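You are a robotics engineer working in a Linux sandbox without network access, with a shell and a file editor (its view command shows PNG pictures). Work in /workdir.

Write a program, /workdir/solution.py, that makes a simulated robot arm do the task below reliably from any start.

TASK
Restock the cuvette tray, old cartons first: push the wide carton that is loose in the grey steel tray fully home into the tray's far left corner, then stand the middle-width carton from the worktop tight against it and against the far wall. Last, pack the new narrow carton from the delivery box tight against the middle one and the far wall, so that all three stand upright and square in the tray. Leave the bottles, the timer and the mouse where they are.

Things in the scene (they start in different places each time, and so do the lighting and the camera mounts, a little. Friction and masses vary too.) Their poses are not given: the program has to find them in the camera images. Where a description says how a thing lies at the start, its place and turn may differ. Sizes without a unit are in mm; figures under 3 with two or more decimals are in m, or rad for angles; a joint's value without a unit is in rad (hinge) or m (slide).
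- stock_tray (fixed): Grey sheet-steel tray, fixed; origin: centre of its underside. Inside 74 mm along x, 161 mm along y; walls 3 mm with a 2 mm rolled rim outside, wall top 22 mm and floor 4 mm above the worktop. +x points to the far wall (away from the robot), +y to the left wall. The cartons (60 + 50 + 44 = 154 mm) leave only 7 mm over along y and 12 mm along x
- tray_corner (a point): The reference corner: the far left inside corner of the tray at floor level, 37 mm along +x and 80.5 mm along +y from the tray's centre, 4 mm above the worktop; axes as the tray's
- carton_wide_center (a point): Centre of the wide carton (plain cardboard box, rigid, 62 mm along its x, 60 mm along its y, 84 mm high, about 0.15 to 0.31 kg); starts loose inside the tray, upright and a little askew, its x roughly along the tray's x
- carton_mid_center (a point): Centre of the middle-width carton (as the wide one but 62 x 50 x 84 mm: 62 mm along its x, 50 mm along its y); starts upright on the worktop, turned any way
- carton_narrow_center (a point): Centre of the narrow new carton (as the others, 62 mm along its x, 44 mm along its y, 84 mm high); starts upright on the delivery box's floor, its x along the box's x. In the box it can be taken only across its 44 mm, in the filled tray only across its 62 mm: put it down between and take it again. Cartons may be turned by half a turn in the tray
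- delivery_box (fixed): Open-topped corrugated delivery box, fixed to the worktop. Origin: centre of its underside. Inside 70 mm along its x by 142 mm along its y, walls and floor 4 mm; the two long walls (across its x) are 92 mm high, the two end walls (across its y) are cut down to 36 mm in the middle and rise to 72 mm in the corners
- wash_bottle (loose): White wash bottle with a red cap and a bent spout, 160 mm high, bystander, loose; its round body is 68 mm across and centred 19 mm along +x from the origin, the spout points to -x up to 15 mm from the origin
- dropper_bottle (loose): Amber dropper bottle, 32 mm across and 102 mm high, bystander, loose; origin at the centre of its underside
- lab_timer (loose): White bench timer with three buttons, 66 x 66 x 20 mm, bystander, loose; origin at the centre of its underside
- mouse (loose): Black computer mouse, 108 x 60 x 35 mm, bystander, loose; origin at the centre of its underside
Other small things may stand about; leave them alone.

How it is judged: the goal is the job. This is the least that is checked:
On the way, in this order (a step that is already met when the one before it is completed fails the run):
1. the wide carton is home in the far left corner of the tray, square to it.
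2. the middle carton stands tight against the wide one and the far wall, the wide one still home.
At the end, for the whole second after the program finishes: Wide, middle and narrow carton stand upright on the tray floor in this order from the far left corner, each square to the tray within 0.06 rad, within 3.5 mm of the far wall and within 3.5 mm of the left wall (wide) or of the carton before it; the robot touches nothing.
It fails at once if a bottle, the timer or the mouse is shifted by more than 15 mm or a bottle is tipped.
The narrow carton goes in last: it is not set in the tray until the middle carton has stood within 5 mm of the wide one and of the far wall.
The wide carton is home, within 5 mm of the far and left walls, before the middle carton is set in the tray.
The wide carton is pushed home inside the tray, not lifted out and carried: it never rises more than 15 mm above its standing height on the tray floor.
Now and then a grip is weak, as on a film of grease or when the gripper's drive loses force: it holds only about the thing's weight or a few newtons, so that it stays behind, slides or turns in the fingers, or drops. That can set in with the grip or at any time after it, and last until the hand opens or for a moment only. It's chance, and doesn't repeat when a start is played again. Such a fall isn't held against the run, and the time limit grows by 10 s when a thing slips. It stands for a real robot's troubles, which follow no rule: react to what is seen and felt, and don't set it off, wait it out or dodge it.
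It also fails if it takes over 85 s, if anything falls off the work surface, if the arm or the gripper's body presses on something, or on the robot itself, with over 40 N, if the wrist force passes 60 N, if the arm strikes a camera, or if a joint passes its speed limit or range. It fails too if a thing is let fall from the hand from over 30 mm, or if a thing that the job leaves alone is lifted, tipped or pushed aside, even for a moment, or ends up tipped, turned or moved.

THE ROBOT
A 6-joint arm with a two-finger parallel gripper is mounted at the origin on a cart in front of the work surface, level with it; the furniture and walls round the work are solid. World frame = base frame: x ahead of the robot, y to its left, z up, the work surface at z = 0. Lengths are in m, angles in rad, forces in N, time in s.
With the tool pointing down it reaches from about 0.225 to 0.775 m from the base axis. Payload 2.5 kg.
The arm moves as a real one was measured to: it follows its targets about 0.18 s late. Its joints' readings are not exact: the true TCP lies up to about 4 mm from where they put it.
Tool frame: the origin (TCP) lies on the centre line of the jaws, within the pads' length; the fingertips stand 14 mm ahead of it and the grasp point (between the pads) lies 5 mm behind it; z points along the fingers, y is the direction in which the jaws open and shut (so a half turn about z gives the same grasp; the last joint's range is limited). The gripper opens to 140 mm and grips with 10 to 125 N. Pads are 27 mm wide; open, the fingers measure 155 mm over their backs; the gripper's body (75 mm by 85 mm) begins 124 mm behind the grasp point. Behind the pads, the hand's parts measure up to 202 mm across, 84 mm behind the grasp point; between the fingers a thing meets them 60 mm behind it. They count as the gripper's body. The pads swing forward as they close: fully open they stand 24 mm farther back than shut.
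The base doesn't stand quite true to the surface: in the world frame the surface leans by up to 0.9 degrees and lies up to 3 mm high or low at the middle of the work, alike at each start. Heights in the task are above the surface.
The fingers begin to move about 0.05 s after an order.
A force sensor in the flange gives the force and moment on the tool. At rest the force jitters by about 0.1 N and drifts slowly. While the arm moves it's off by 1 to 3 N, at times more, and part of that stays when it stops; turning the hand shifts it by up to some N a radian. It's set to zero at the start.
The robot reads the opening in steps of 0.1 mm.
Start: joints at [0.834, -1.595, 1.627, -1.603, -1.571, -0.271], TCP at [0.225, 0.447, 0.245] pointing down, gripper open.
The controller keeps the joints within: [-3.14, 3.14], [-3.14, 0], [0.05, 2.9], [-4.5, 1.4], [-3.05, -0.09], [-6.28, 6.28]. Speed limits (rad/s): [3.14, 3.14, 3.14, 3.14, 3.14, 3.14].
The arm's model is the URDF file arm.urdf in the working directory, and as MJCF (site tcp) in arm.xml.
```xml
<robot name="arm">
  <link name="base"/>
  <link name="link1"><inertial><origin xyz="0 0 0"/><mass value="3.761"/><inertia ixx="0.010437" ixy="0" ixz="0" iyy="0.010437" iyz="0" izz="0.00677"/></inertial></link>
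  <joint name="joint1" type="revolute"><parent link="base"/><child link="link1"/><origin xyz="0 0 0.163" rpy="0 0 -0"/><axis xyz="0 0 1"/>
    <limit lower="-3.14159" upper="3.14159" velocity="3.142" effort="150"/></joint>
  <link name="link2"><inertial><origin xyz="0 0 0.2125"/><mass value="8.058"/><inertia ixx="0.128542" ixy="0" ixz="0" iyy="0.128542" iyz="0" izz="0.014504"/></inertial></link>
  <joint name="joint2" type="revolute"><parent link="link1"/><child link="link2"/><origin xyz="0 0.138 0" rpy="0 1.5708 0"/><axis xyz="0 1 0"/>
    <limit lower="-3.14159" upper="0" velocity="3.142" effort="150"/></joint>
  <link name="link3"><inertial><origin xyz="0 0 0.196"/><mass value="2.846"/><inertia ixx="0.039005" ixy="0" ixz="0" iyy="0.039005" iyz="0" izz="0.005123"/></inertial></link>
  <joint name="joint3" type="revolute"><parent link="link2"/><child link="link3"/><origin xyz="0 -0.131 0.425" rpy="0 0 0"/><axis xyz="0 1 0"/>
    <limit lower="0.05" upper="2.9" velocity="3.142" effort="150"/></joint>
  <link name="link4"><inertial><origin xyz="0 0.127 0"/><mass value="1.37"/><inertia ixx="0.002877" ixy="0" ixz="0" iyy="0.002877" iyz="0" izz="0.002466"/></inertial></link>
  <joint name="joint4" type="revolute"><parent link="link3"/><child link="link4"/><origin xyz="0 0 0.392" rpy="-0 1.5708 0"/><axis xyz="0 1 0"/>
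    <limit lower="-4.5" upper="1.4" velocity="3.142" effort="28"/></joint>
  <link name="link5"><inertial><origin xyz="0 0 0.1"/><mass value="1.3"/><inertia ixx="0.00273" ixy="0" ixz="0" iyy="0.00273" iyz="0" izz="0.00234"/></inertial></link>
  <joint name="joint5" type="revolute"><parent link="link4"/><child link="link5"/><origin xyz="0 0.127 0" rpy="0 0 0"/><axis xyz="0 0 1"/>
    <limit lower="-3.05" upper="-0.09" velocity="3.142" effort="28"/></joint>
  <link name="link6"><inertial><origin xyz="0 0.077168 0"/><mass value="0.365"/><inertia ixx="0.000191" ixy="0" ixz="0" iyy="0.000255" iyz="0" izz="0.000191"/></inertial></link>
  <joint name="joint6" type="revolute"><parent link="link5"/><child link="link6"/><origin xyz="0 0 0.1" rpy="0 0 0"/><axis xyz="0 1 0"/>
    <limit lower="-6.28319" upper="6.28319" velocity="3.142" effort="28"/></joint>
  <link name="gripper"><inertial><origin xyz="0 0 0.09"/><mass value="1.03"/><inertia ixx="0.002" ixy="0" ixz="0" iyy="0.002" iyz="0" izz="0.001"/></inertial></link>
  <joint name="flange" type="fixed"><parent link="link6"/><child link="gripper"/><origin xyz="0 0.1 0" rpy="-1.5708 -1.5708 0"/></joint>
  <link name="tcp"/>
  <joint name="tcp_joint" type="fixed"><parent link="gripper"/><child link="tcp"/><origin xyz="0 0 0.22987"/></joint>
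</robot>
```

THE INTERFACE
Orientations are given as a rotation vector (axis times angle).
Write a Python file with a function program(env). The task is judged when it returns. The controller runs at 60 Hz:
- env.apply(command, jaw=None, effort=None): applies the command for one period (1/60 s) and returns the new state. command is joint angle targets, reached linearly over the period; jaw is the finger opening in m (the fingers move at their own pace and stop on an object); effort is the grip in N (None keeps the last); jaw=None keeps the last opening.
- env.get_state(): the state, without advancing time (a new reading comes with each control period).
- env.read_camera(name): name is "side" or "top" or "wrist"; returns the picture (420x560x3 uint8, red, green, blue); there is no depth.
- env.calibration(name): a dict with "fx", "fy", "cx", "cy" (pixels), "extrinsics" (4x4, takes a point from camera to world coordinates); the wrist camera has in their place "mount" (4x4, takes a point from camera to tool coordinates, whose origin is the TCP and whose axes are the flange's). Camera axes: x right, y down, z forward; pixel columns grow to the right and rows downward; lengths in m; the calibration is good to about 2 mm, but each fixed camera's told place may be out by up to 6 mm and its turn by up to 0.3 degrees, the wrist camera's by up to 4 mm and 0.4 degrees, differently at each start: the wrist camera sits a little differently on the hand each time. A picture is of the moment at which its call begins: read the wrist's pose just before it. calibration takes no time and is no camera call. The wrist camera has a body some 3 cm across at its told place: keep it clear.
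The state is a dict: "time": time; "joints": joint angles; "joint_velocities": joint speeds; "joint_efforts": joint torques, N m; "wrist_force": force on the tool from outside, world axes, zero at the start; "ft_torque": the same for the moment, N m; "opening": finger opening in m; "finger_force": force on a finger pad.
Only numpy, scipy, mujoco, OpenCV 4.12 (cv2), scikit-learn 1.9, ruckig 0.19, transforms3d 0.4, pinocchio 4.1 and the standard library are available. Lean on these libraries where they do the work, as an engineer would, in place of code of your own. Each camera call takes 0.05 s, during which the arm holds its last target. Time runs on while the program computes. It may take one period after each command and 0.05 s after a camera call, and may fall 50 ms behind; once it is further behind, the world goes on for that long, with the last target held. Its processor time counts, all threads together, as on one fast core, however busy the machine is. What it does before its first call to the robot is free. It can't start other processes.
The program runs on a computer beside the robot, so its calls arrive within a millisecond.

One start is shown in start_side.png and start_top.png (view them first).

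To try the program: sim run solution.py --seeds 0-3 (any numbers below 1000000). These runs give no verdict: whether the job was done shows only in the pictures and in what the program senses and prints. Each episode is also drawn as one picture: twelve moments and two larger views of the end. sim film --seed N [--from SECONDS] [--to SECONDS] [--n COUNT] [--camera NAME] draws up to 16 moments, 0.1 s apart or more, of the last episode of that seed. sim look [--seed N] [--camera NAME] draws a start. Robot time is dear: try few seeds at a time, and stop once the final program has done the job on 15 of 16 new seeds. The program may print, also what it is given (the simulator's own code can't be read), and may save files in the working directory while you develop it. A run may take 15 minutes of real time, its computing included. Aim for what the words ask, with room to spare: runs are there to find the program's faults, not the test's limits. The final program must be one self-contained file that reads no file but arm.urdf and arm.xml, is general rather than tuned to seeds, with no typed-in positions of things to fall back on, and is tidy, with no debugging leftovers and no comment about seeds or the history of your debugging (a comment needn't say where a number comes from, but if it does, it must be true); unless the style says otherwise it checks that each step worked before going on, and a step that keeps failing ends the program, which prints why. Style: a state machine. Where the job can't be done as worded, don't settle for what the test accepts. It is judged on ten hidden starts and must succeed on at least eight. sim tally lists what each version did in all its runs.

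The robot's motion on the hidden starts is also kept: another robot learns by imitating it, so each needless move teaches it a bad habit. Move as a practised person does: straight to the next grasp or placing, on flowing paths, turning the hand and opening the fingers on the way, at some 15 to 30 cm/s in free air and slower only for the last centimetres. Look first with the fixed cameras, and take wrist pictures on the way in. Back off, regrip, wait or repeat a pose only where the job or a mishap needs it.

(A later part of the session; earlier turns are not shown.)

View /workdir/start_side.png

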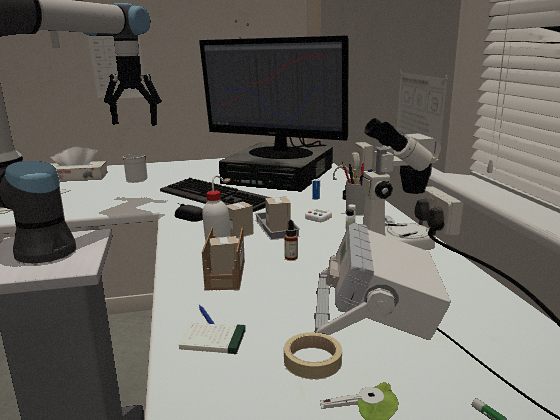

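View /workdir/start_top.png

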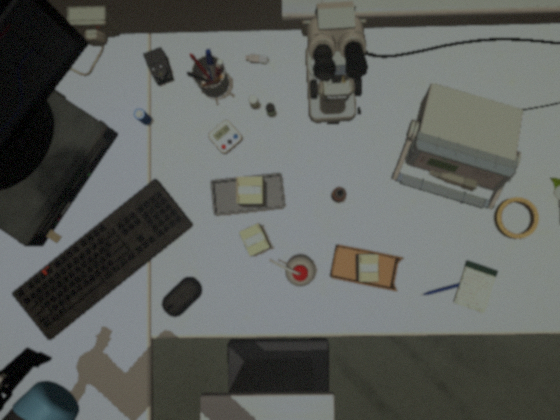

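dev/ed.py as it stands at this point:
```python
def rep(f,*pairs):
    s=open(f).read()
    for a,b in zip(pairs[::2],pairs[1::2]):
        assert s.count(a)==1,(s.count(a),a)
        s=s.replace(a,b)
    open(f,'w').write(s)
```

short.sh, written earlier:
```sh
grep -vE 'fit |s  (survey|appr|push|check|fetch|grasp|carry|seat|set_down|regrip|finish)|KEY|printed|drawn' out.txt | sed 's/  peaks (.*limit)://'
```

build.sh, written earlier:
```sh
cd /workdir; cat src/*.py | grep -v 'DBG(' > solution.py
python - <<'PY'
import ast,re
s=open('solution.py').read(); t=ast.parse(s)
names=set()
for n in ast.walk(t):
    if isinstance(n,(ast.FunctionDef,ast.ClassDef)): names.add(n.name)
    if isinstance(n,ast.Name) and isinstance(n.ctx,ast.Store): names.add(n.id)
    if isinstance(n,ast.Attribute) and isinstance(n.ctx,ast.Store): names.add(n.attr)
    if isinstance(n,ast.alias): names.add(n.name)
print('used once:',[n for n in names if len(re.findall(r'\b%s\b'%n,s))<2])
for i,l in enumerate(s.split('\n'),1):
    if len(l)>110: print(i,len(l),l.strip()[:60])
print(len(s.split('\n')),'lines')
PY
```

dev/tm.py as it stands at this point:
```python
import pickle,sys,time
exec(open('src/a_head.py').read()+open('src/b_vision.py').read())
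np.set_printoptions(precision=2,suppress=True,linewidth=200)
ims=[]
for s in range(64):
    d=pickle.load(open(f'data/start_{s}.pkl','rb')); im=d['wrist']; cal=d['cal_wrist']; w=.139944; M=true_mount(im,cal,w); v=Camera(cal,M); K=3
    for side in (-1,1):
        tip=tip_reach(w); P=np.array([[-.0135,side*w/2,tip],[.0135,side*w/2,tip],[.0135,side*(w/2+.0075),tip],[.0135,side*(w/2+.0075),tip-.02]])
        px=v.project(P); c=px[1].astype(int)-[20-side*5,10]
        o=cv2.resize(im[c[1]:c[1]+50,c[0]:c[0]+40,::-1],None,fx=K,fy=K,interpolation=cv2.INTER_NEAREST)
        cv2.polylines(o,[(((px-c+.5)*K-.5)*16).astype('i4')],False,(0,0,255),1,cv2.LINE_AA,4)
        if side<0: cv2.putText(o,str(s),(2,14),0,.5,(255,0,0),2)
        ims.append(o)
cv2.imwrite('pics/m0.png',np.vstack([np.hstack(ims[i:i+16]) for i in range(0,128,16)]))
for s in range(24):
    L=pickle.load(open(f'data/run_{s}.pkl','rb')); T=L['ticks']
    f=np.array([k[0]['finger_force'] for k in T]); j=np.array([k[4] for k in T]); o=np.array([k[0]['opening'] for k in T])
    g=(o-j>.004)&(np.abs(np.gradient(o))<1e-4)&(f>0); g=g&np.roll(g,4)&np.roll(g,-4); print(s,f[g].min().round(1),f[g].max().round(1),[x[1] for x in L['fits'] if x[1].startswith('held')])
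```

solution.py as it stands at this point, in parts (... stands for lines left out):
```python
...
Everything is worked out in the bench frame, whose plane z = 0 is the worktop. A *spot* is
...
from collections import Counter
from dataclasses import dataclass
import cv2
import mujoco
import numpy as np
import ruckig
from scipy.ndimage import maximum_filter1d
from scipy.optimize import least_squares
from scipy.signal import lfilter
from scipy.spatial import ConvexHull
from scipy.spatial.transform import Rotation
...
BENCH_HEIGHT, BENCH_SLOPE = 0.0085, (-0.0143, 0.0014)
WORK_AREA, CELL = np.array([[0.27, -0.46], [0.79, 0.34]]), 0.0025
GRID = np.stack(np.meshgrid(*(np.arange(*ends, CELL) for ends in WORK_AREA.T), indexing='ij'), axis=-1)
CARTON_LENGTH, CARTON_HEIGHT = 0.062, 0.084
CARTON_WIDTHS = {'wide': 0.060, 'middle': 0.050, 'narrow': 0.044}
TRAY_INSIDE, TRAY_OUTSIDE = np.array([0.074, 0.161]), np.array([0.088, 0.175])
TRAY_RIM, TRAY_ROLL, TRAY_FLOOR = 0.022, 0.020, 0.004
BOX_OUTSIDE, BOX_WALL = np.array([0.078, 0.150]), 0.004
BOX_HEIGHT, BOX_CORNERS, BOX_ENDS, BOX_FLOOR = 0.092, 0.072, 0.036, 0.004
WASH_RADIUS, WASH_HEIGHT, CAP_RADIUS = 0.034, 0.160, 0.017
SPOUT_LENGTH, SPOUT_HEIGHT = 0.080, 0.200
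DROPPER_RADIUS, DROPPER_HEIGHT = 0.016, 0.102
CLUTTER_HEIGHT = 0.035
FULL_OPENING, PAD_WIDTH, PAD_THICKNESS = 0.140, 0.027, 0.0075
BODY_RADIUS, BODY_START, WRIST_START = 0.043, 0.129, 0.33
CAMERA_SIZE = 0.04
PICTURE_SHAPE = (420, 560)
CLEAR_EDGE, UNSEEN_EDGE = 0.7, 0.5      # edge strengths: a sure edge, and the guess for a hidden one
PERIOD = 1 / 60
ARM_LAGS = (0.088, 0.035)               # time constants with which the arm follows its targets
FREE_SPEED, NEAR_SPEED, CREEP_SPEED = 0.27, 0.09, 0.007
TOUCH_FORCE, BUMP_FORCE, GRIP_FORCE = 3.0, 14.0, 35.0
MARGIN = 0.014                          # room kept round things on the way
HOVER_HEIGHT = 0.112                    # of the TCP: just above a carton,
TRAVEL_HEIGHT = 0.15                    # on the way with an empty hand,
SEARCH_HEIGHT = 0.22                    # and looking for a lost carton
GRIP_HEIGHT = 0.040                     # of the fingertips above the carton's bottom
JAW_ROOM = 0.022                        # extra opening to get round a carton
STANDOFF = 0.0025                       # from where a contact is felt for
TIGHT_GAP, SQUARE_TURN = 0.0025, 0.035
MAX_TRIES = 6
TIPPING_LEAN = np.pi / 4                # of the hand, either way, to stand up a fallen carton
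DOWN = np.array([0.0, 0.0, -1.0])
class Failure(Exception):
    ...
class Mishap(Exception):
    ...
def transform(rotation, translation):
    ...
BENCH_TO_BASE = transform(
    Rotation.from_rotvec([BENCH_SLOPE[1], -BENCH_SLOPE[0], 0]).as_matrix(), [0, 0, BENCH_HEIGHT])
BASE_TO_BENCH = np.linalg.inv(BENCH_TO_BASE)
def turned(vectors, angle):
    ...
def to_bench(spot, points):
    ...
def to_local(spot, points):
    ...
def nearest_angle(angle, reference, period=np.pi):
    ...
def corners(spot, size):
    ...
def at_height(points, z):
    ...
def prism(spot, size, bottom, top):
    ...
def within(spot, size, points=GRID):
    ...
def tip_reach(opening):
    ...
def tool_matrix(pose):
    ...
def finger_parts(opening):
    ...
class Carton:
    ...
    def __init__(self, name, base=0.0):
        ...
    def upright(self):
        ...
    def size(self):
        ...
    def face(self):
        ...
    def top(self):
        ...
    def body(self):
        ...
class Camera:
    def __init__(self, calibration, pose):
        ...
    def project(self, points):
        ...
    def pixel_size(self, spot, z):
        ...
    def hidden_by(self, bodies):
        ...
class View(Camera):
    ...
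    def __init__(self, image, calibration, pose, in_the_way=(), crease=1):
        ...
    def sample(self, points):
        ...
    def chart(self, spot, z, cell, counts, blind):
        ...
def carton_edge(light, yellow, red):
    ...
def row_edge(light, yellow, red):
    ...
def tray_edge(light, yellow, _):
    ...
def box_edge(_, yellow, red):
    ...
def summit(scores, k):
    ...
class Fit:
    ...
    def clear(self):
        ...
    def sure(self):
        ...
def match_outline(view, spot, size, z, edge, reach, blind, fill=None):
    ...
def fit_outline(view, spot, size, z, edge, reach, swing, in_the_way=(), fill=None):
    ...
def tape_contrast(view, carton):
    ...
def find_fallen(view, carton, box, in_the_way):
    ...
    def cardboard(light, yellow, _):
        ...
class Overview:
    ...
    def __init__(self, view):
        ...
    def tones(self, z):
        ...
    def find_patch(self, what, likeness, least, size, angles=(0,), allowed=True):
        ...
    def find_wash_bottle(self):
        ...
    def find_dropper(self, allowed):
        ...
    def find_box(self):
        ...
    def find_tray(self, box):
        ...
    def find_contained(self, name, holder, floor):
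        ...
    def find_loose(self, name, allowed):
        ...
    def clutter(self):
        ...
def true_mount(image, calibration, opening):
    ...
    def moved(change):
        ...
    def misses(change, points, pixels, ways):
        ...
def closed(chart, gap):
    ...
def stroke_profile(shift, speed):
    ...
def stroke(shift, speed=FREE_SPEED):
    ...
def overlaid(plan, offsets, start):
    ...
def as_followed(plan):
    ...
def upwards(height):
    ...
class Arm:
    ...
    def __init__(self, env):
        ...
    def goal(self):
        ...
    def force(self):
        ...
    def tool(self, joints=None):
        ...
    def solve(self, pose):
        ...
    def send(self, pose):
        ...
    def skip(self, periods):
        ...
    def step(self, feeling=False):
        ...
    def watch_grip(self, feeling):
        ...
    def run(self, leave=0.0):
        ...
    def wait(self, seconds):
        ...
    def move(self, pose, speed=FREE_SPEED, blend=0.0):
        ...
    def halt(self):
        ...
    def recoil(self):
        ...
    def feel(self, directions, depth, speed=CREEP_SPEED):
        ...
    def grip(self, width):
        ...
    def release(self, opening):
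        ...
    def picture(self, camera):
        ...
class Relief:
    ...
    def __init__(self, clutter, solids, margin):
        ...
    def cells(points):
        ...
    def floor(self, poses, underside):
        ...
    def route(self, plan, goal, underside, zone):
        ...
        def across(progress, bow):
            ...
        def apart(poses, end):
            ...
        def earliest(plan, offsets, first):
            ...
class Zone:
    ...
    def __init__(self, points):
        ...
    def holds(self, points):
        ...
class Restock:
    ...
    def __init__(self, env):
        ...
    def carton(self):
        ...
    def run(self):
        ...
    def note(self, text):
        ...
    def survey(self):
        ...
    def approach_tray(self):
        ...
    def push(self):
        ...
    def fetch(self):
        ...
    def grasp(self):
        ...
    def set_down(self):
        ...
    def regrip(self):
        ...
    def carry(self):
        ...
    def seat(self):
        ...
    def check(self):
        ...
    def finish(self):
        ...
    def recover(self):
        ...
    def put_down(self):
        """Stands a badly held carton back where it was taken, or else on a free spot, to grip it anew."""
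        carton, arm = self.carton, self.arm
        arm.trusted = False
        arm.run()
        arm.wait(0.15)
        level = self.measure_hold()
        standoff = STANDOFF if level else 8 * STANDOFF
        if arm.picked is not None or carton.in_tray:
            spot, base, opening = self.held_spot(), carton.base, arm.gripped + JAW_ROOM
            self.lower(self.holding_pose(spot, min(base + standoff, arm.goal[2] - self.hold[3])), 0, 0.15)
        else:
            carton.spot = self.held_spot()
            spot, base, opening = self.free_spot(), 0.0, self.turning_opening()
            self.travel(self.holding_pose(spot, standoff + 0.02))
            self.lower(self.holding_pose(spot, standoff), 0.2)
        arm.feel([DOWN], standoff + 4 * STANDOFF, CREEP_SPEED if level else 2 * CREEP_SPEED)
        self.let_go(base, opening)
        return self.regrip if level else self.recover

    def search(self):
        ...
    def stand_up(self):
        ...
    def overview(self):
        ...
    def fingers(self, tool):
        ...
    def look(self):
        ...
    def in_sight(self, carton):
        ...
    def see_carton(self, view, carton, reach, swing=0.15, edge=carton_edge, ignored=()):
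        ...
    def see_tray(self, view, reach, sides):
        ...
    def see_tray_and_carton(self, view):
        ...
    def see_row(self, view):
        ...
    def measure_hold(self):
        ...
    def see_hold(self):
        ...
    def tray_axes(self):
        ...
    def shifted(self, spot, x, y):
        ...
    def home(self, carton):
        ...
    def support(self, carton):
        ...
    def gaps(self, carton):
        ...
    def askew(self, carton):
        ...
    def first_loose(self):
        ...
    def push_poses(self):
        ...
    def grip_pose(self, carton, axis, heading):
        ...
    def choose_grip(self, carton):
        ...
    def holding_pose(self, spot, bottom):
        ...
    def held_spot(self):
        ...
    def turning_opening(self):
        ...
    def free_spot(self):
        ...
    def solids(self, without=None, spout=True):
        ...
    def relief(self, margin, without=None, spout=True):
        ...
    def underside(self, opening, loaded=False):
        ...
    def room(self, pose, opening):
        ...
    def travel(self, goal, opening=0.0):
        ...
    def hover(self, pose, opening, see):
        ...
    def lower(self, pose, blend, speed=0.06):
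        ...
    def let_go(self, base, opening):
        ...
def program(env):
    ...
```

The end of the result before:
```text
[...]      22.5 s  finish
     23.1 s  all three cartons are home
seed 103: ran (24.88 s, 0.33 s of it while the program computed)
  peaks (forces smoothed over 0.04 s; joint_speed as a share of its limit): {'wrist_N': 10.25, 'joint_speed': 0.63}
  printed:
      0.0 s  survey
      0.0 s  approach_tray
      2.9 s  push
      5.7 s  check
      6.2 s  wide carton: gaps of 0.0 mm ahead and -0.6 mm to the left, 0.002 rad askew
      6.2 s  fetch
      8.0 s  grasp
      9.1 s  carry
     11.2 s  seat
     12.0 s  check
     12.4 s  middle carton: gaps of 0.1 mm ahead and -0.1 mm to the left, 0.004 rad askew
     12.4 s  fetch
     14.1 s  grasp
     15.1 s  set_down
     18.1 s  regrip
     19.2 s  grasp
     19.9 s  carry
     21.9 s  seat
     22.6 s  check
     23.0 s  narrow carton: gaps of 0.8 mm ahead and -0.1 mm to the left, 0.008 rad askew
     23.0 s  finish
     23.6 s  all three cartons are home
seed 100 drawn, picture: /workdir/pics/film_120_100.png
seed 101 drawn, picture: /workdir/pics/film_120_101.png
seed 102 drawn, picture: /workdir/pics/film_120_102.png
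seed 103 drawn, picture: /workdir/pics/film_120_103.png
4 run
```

```bash
cd /workdir && python - <<'EOF'
import sys; sys.path.insert(0,'dev')
from ed import rep
rep('src/d_job.py',
"""        arm.feel([DOWN], standoff + 4 * STANDOFF, CREEP_SPEED if level else 2 * CREEP_SPEED)
""","""        depth = arm.goal[2] - self.hold[3] - base + 2 * STANDOFF
        arm.feel([DOWN], depth, CREEP_SPEED if level else 2 * CREEP_SPEED)
""")
rep('src/b_vision.py',
"""        change = least_squares(misses, change, loss='soft_l1', args=(points[seen], pixels[seen], ways[seen])).x
""","""        sightings = points[seen], pixels[seen], ways[seen]
        change = least_squares(misses, change, loss='soft_l1', args=sightings).x
""")
EOF
bash dev/build.sh; sed -n '/^class Restock/,/# ---- seeing/p' solution.py
```

```text
used once: ['current_position', 'max_velocity', 'numpy', 'target_position', 'max_jerk', 'max_acceleration', 'program']
1353 lines
class Restock:
    """The state machine. Each state is a method that returns the next state.

    start           survey
    wide carton     approach_tray, push, check
    middle carton   fetch, grasp, carry, seat, check
    narrow carton   fetch, grasp, set_down, regrip, grasp, carry, seat, check, finish
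    after a mishap  recover, then put_down or search; stand_up for a carton that has toppled
    """

    def __init__(self, env):
        self.env = env
        self.arm = Arm(env)
        self.lens = env.calibration('wrist')
        self.mount = None
        self.tray = self.box = self.wash = self.dropper = self.clutter = self.zone = None
        self.cartons = []
        self.homed = 0          # how many cartons stand in their place
        self.hold = None        # the held carton's spot in the hand, and the TCP's height above its bottom

    @property
    def carton(self):
        return self.cartons[self.homed]

    def run(self):
        visits = Counter()
        state = self.survey
        while state:
            visits[state, self.homed] += 1
            if visits[state, self.homed] > MAX_TRIES:
                raise Failure(f'the step "{state.__name__}" keeps failing for the {self.carton.name} carton')
            self.note(state.__name__)
            try:
                state = state()
            except Mishap as mishap:
                self.note(mishap)
                state = self.recover

    def note(self, text):
        print(f'{self.arm.state["time"]:5.1f} s  {text}')

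    # ---- states

    def survey(self):
        """Finds everything in the top picture and checks the wrist camera against the fingertips."""
        overview = self.overview()
        self.mount = true_mount(self.env.read_camera('wrist'), self.lens, self.arm.state['opening'])
        self.wash, self.box = overview.find_wash_bottle(), overview.find_box()
        self.tray = overview.find_tray(self.box)
        elsewhere = ~(within(self.box, BOX_OUTSIDE + 0.04) | within(self.tray, TRAY_OUTSIDE + 0.04)
                      | within(self.wash, [3 * WASH_RADIUS] * 2))
        self.dropper = overview.find_dropper(elsewhere)
        self.cartons = [overview.find_contained('wide', self.tray, TRAY_FLOOR),
                        overview.find_loose('middle', elsewhere),
                        overview.find_contained('narrow', self.box, BOX_FLOOR)]
        wide, middle, _ = self.cartons
        wide.in_tray = True
        self.clutter = overview.clutter() & ~within(middle.spot, middle.size + 0.024)
        self.zone = Zone(np.vstack([outline for outline, _ in self.solids()]))
        return self.approach_tray

    def approach_tray(self):
        """Comes in over the wide carton; the first wrist picture also corrects the whole survey."""
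        surveyed = self.tray.copy()
        self.hover(self.push_poses()[0], self.carton.size[1] + JAW_ROOM, self.see_tray_and_carton)
        shift = np.r_[self.tray[:2] - surveyed[:2], 0]
        for spot in [self.box, self.wash, self.dropper] + [carton.spot for carton in self.cartons[1:]]:
            spot += shift
        return self.push if self.room(self.push_poses()[0], self.arm.jaw) else self.fetch

    def push(self):
        """Pushes the wide carton along the floor into the corner with the flat of one finger."""
        start, end = self.push_poses()
        self.travel(start)
        self.arm.move(end, NEAR_SPEED, blend=0.1)
        self.arm.run(leave=0.1)
        if not self.arm.feel([self.tray_axes()[1]], 5 * STANDOFF):
            self.note('the left wall was not felt')
        self.carton.spot = self.home(self.carton)
        return self.check

    def fetch(self):
        """Goes to the carton and gets the fingers round it, across its length if there is room."""
        carton = self.carton
        axis, heading = self.choose_grip(carton)
        self.hover(self.grip_pose(carton, axis, heading), carton.size[axis] + JAW_ROOM,
                   lambda view: self.see_carton(view, carton, 0.015))
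        self.travel(self.grip_pose(carton, axis, heading))
        return self.grasp

    def grasp(self):
        """Shuts the fingers. Only a carton held across its length can go into the tray."""
        carton, arm = self.carton, self.arm
        arm.run()
        arm.wait(0.1)
        pose = arm.goal
        crosswise = abs(np.cos(pose[3] - carton.spot[2])) > 0.7
        if not arm.grip(carton.size[int(crosswise)]):
            raise Mishap(f'the fingers missed the {carton.name} carton')
        backwards = not carton.upright and np.cos(pose[3] - carton.spot[2]) < 0
        self.hold = np.array([0, 0, np.pi * backwards if crosswise else np.pi / 2, pose[2] - carton.base])
        if crosswise:
            return self.set_down
        return self.seat if carton.in_tray else self.carry

    def set_down(self):
        """Stands a carton that is held across its width on a free spot, to take it again."""
        carton, arm = self.carton, self.arm
        if carton.upright and within(self.box, BOX_OUTSIDE, carton.spot[:2]):
            square = arm.goal
            square[3] = nearest_angle(self.box[2], square[3])
            arm.move(square + upwards(0.004))
        spot = self.free_spot()
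        self.travel(self.holding_pose(spot, 0.022))
        arm.run(leave=0.3)
        self.see_hold()
        self.lower(self.holding_pose(spot, STANDOFF), blend=0.3)
        if not arm.feel([DOWN], 4 * STANDOFF):
            self.note('the worktop was not felt')
        self.let_go(0.0, self.turning_opening())
        return self.regrip if carton.upright else self.stand_up

    def regrip(self):
        """Brings the open hand, which is still round the carton, into place for a new grip."""
        carton, arm = self.carton, self.arm
        grip = self.choose_grip(carton)
        arm.move(self.grip_pose(carton, *grip))
        arm.run(leave=0.25)
        if not self.see_carton(self.look(), carton, 0.008):
            raise Mishap(f'the {carton.name} carton does not stand where it was put')
        arm.move(self.grip_pose(carton, *grip), NEAR_SPEED, blend=0.3)
        return self.grasp

    def carry(self):
        """Brings the carton in low beside its neighbour and lowers it into the tray."""
        def short_of_home(x, y, bottom):
            return self.holding_pose(self.shifted(self.home(self.carton), -x, -y), bottom)

        self.travel(short_of_home(0.005, MARGIN + 0.006, TRAY_RIM + MARGIN + 0.006))
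        self.arm.run(leave=0.25)
        self.see_hold()
        self.arm.move(short_of_home(0.005, 0.0035, TRAY_RIM + 0.008), NEAR_SPEED, blend=0.25)
        self.lower(short_of_home(0.003, STANDOFF, TRAY_FLOOR + STANDOFF), blend=0.15)
        return self.seat

    def seat(self):
        """Slides the held carton against the far wall and its neighbour, and lets go of it."""
        carton, arm = self.carton, self.arm
        ways = list(self.tray_axes())
        if carton.in_tray:
            slide = np.maximum(self.gaps(carton) - STANDOFF, 0)
            square = self.shifted(np.r_[carton.spot[:2], self.tray[2]], *slide)
            arm.move(self.holding_pose(square, TRAY_FLOOR + 0.001), NEAR_SPEED)
            arm.run()
            arm.wait(0.15)
        else:
            ways.append(DOWN)
        if not arm.feel(ways, 4 * STANDOFF):
            self.note('not every contact was felt')
        carton.in_tray = True
        self.let_go(TRAY_FLOOR, CARTON_LENGTH + JAW_ROOM)
        return self.check

    def check(self):
        """Draws the hand up and measures the row in a wrist picture; any doubt gets a second look."""
        arm = self.arm
        arm.move(np.r_[self.carton.spot[:2], TRAVEL_HEIGHT, arm.goal[3:]])
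        arm.run(leave=0.35)
        if not self.see_row(self.look()) or self.first_loose() <= self.homed:
            arm.run()
            arm.wait(0.15)
            if not self.see_row(self.look()):
                raise Mishap(f'the {self.carton.name} carton does not stand where it was put')
        far, left = 1000 * self.gaps(self.carton)
        self.note(f'{self.carton.name} carton: gaps of {far:.1f} mm ahead and {left:.1f} mm to the left, '
                  f'{self.askew(self.carton):.3f} rad askew')
        if self.first_loose() == len(self.cartons):
            return self.finish
        self.homed = self.first_loose()
        return self.fetch

    def finish(self):
        self.arm.run()
        self.arm.wait(0.2)
        self.note('all three cartons are home')

    def recover(self):
        """After a mishap: puts down what is still held, else draws the hand up to look."""
        arm = self.arm
        if arm.gripped and self.hold is not None:
            return self.put_down
        if arm.gripped:
            arm.release(arm.gripped + JAW_ROOM)
        if self.hold is not None:
            self.carton.spot, self.hold = np.r_[arm.tool()[:2, 3], 0], None
        arm.move(np.r_[arm.goal[:2], max(SEARCH_HEIGHT, arm.goal[2]), arm.goal[3], 0], blend=0.1)
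        arm.run(leave=0.35)
        return self.search

    def put_down(self):
        """Stands a badly held carton back where it was taken, or else on a free spot, to grip it anew."""
        carton, arm = self.carton, self.arm
        arm.trusted = False
        arm.run()
        arm.wait(0.15)
        level = self.measure_hold()
        standoff = STANDOFF if level else 8 * STANDOFF
        if arm.picked is not None or carton.in_tray:
            spot, base, opening = self.held_spot(), carton.base, arm.gripped + JAW_ROOM
            self.lower(self.holding_pose(spot, min(base + standoff, arm.goal[2] - self.hold[3])), speed=0.15)
        else:
            carton.spot = self.held_spot()
            spot, base, opening = self.free_spot(), 0.0, self.turning_opening()
            self.travel(self.holding_pose(spot, standoff + 0.02))
            self.lower(self.holding_pose(spot, standoff), blend=0.2)
        depth = arm.goal[2] - self.hold[3] - base + 2 * STANDOFF
        arm.feel([DOWN], depth, CREEP_SPEED if level else 2 * CREEP_SPEED)
        self.let_go(base, opening)
        return self.regrip if level else self.recover

    def search(self):
        """Looks down on the place where the carton was lost, if need be from a second side."""
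        carton, arm = self.carton, self.arm
        arm.jaw = 0.11
        bodies = [other.body for other in self.cartons if other is not carton]
        bodies += [prism(self.wash, np.full(2, 1.8 * WASH_RADIUS), 0, WASH_HEIGHT - 0.02)]
        for turn in (arm.goal[3], nearest_angle(arm.goal[3] + np.pi / 2, self.tray[2] + np.pi / 4)):
            self.travel(np.r_[carton.spot[:2] - turned([0.05, 0], turn), SEARCH_HEIGHT, turn, 0], arm.jaw)
            arm.run()
            arm.wait(0.15)
            found = find_fallen(self.look(), carton, self.box, bodies)
            if found:
                break
        else:
            raise Failure(f'the {carton.name} carton is lost')
        if self.homed == 0 and not (found.upright and within(self.tray, TRAY_INSIDE, found.spot[:2])):
            raise Failure('the wide carton no longer stands in the tray')
        if not found.upright and to_local(found.spot, carton.spot[:2])[0] > 0:
            found.spot[2] += np.pi      # it has toppled away from where it was lost
        if found.upright and found.base != BOX_FLOOR:
            found.base = self.support(found)
        found.in_tray = self.homed == 0
        self.cartons[self.homed] = found
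        return self.fetch

    def stand_up(self):
        """Takes a lying carton with the hand leaning one way, and stands it up by leaning the other way."""
        carton, arm = self.carton, self.arm
        pose = arm.goal
        pose[2], pose[4] = carton.top / 2, TIPPING_LEAN * np.sign(np.cos(carton.spot[2] - pose[3]))
        arm.move(pose)
        arm.run()
        arm.wait(0.2)
        if not arm.grip(carton.size[1]):
            raise Mishap(f'the fingers missed the {carton.name} carton')
        arm.trusted = False
        pose[2] = np.hypot(CARTON_HEIGHT, carton.top) / 2 + 0.01
        arm.move(pose)
        pose[4] *= -1
        arm.move(pose, blend=0.2)
        pose[2] = CARTON_HEIGHT / 2 + 2 * STANDOFF
        self.lower(pose, blend=0.1)
        arm.feel([DOWN], 5 * STANDOFF)
        carton.spot[2] += np.pi / 2 * (carton.size[1] == CARTON_LENGTH)
        carton.shape = carton.standing_shape
        arm.release(self.turning_opening())
        arm.move(arm.goal * [1, 1, 1, 1, 0] + upwards(0.008))
        return self.regrip

    # ---- seeing
```

```bash
cd /workdir && md5sum solution.py && sim run solution.py --seeds 104-107 > out.txt 2>&1; cp out.txt final_a.txt; bash dev/short.sh; grep drawn out.txt; sim look --seed 104 --camera top
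```

```text
e6b6c8f20df9a33f9c979d2bbd0cf795  solution.py
seed 104: ran (27.67 s, 0.34 s of it while the program computed)
 {'wrist_N': 13.12, 'joint_speed': 0.54}
      5.7 s  wide carton: gaps of 0.0 mm ahead and -0.9 mm to the left, 0.001 rad askew
      8.4 s  the grip is weak
      8.4 s  recover
      8.4 s  put_down
     14.4 s  middle carton: gaps of 0.3 mm ahead and -0.0 mm to the left, 0.003 rad askew
     25.8 s  narrow carton: gaps of 0.1 mm ahead and -0.4 mm to the left, 0.006 rad askew
     26.4 s  all three cartons are home
seed 105: ran (26.46 s, 0.34 s of it while the program computed)
 {'wrist_N': 14.45, 'joint_speed': 0.54}
      6.1 s  wide carton: gaps of 0.3 mm ahead and -0.8 mm to the left, 0.005 rad askew
      8.5 s  the grip is weak
      8.5 s  recover
      8.5 s  put_down
     14.2 s  middle carton: gaps of 0.3 mm ahead and 0.1 mm to the left, 0.007 rad askew
     24.6 s  narrow carton: gaps of 0.0 mm ahead and -0.5 mm to the left, 0.007 rad askew
     25.2 s  all three cartons are home
seed 106: ran (25.09 s, 0.34 s of it while the program computed)
 {'wrist_N': 12.6, 'joint_speed': 0.54}
      5.9 s  wide carton: gaps of -0.0 mm ahead and 0.0 mm to the left, 0.006 rad askew
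     11.9 s  middle carton: gaps of -0.0 mm ahead and -0.5 mm to the left, 0.003 rad askew
     23.2 s  narrow carton: gaps of 0.0 mm ahead and 0.1 mm to the left, 0.012 rad askew
     23.8 s  all three cartons are home
seed 107: stopped at 16.69 s: the force at the wrist passed 60 N (16.69 s, 0.39 s of it while the program computed)
 {'wrist_N': 72.84, 'joint_speed': 0.52}
      6.2 s  wide carton: gaps of -0.0 mm ahead and -0.5 mm to the left, 0.006 rad askew
     12.8 s  middle carton: gaps of 0.4 mm ahead and -0.3 mm to the left, 0.009 rad askew
4 run
seed 104 drawn, picture: /workdir/pics/film_124_104.png
seed 105 drawn, picture: /workdir/pics/film_124_105.png
seed 106 drawn, picture: /workdir/pics/film_124_106.png
seed 107 drawn, picture: /workdir/pics/film_124_107.png
picture: /workdir/pics/look_3.png
```

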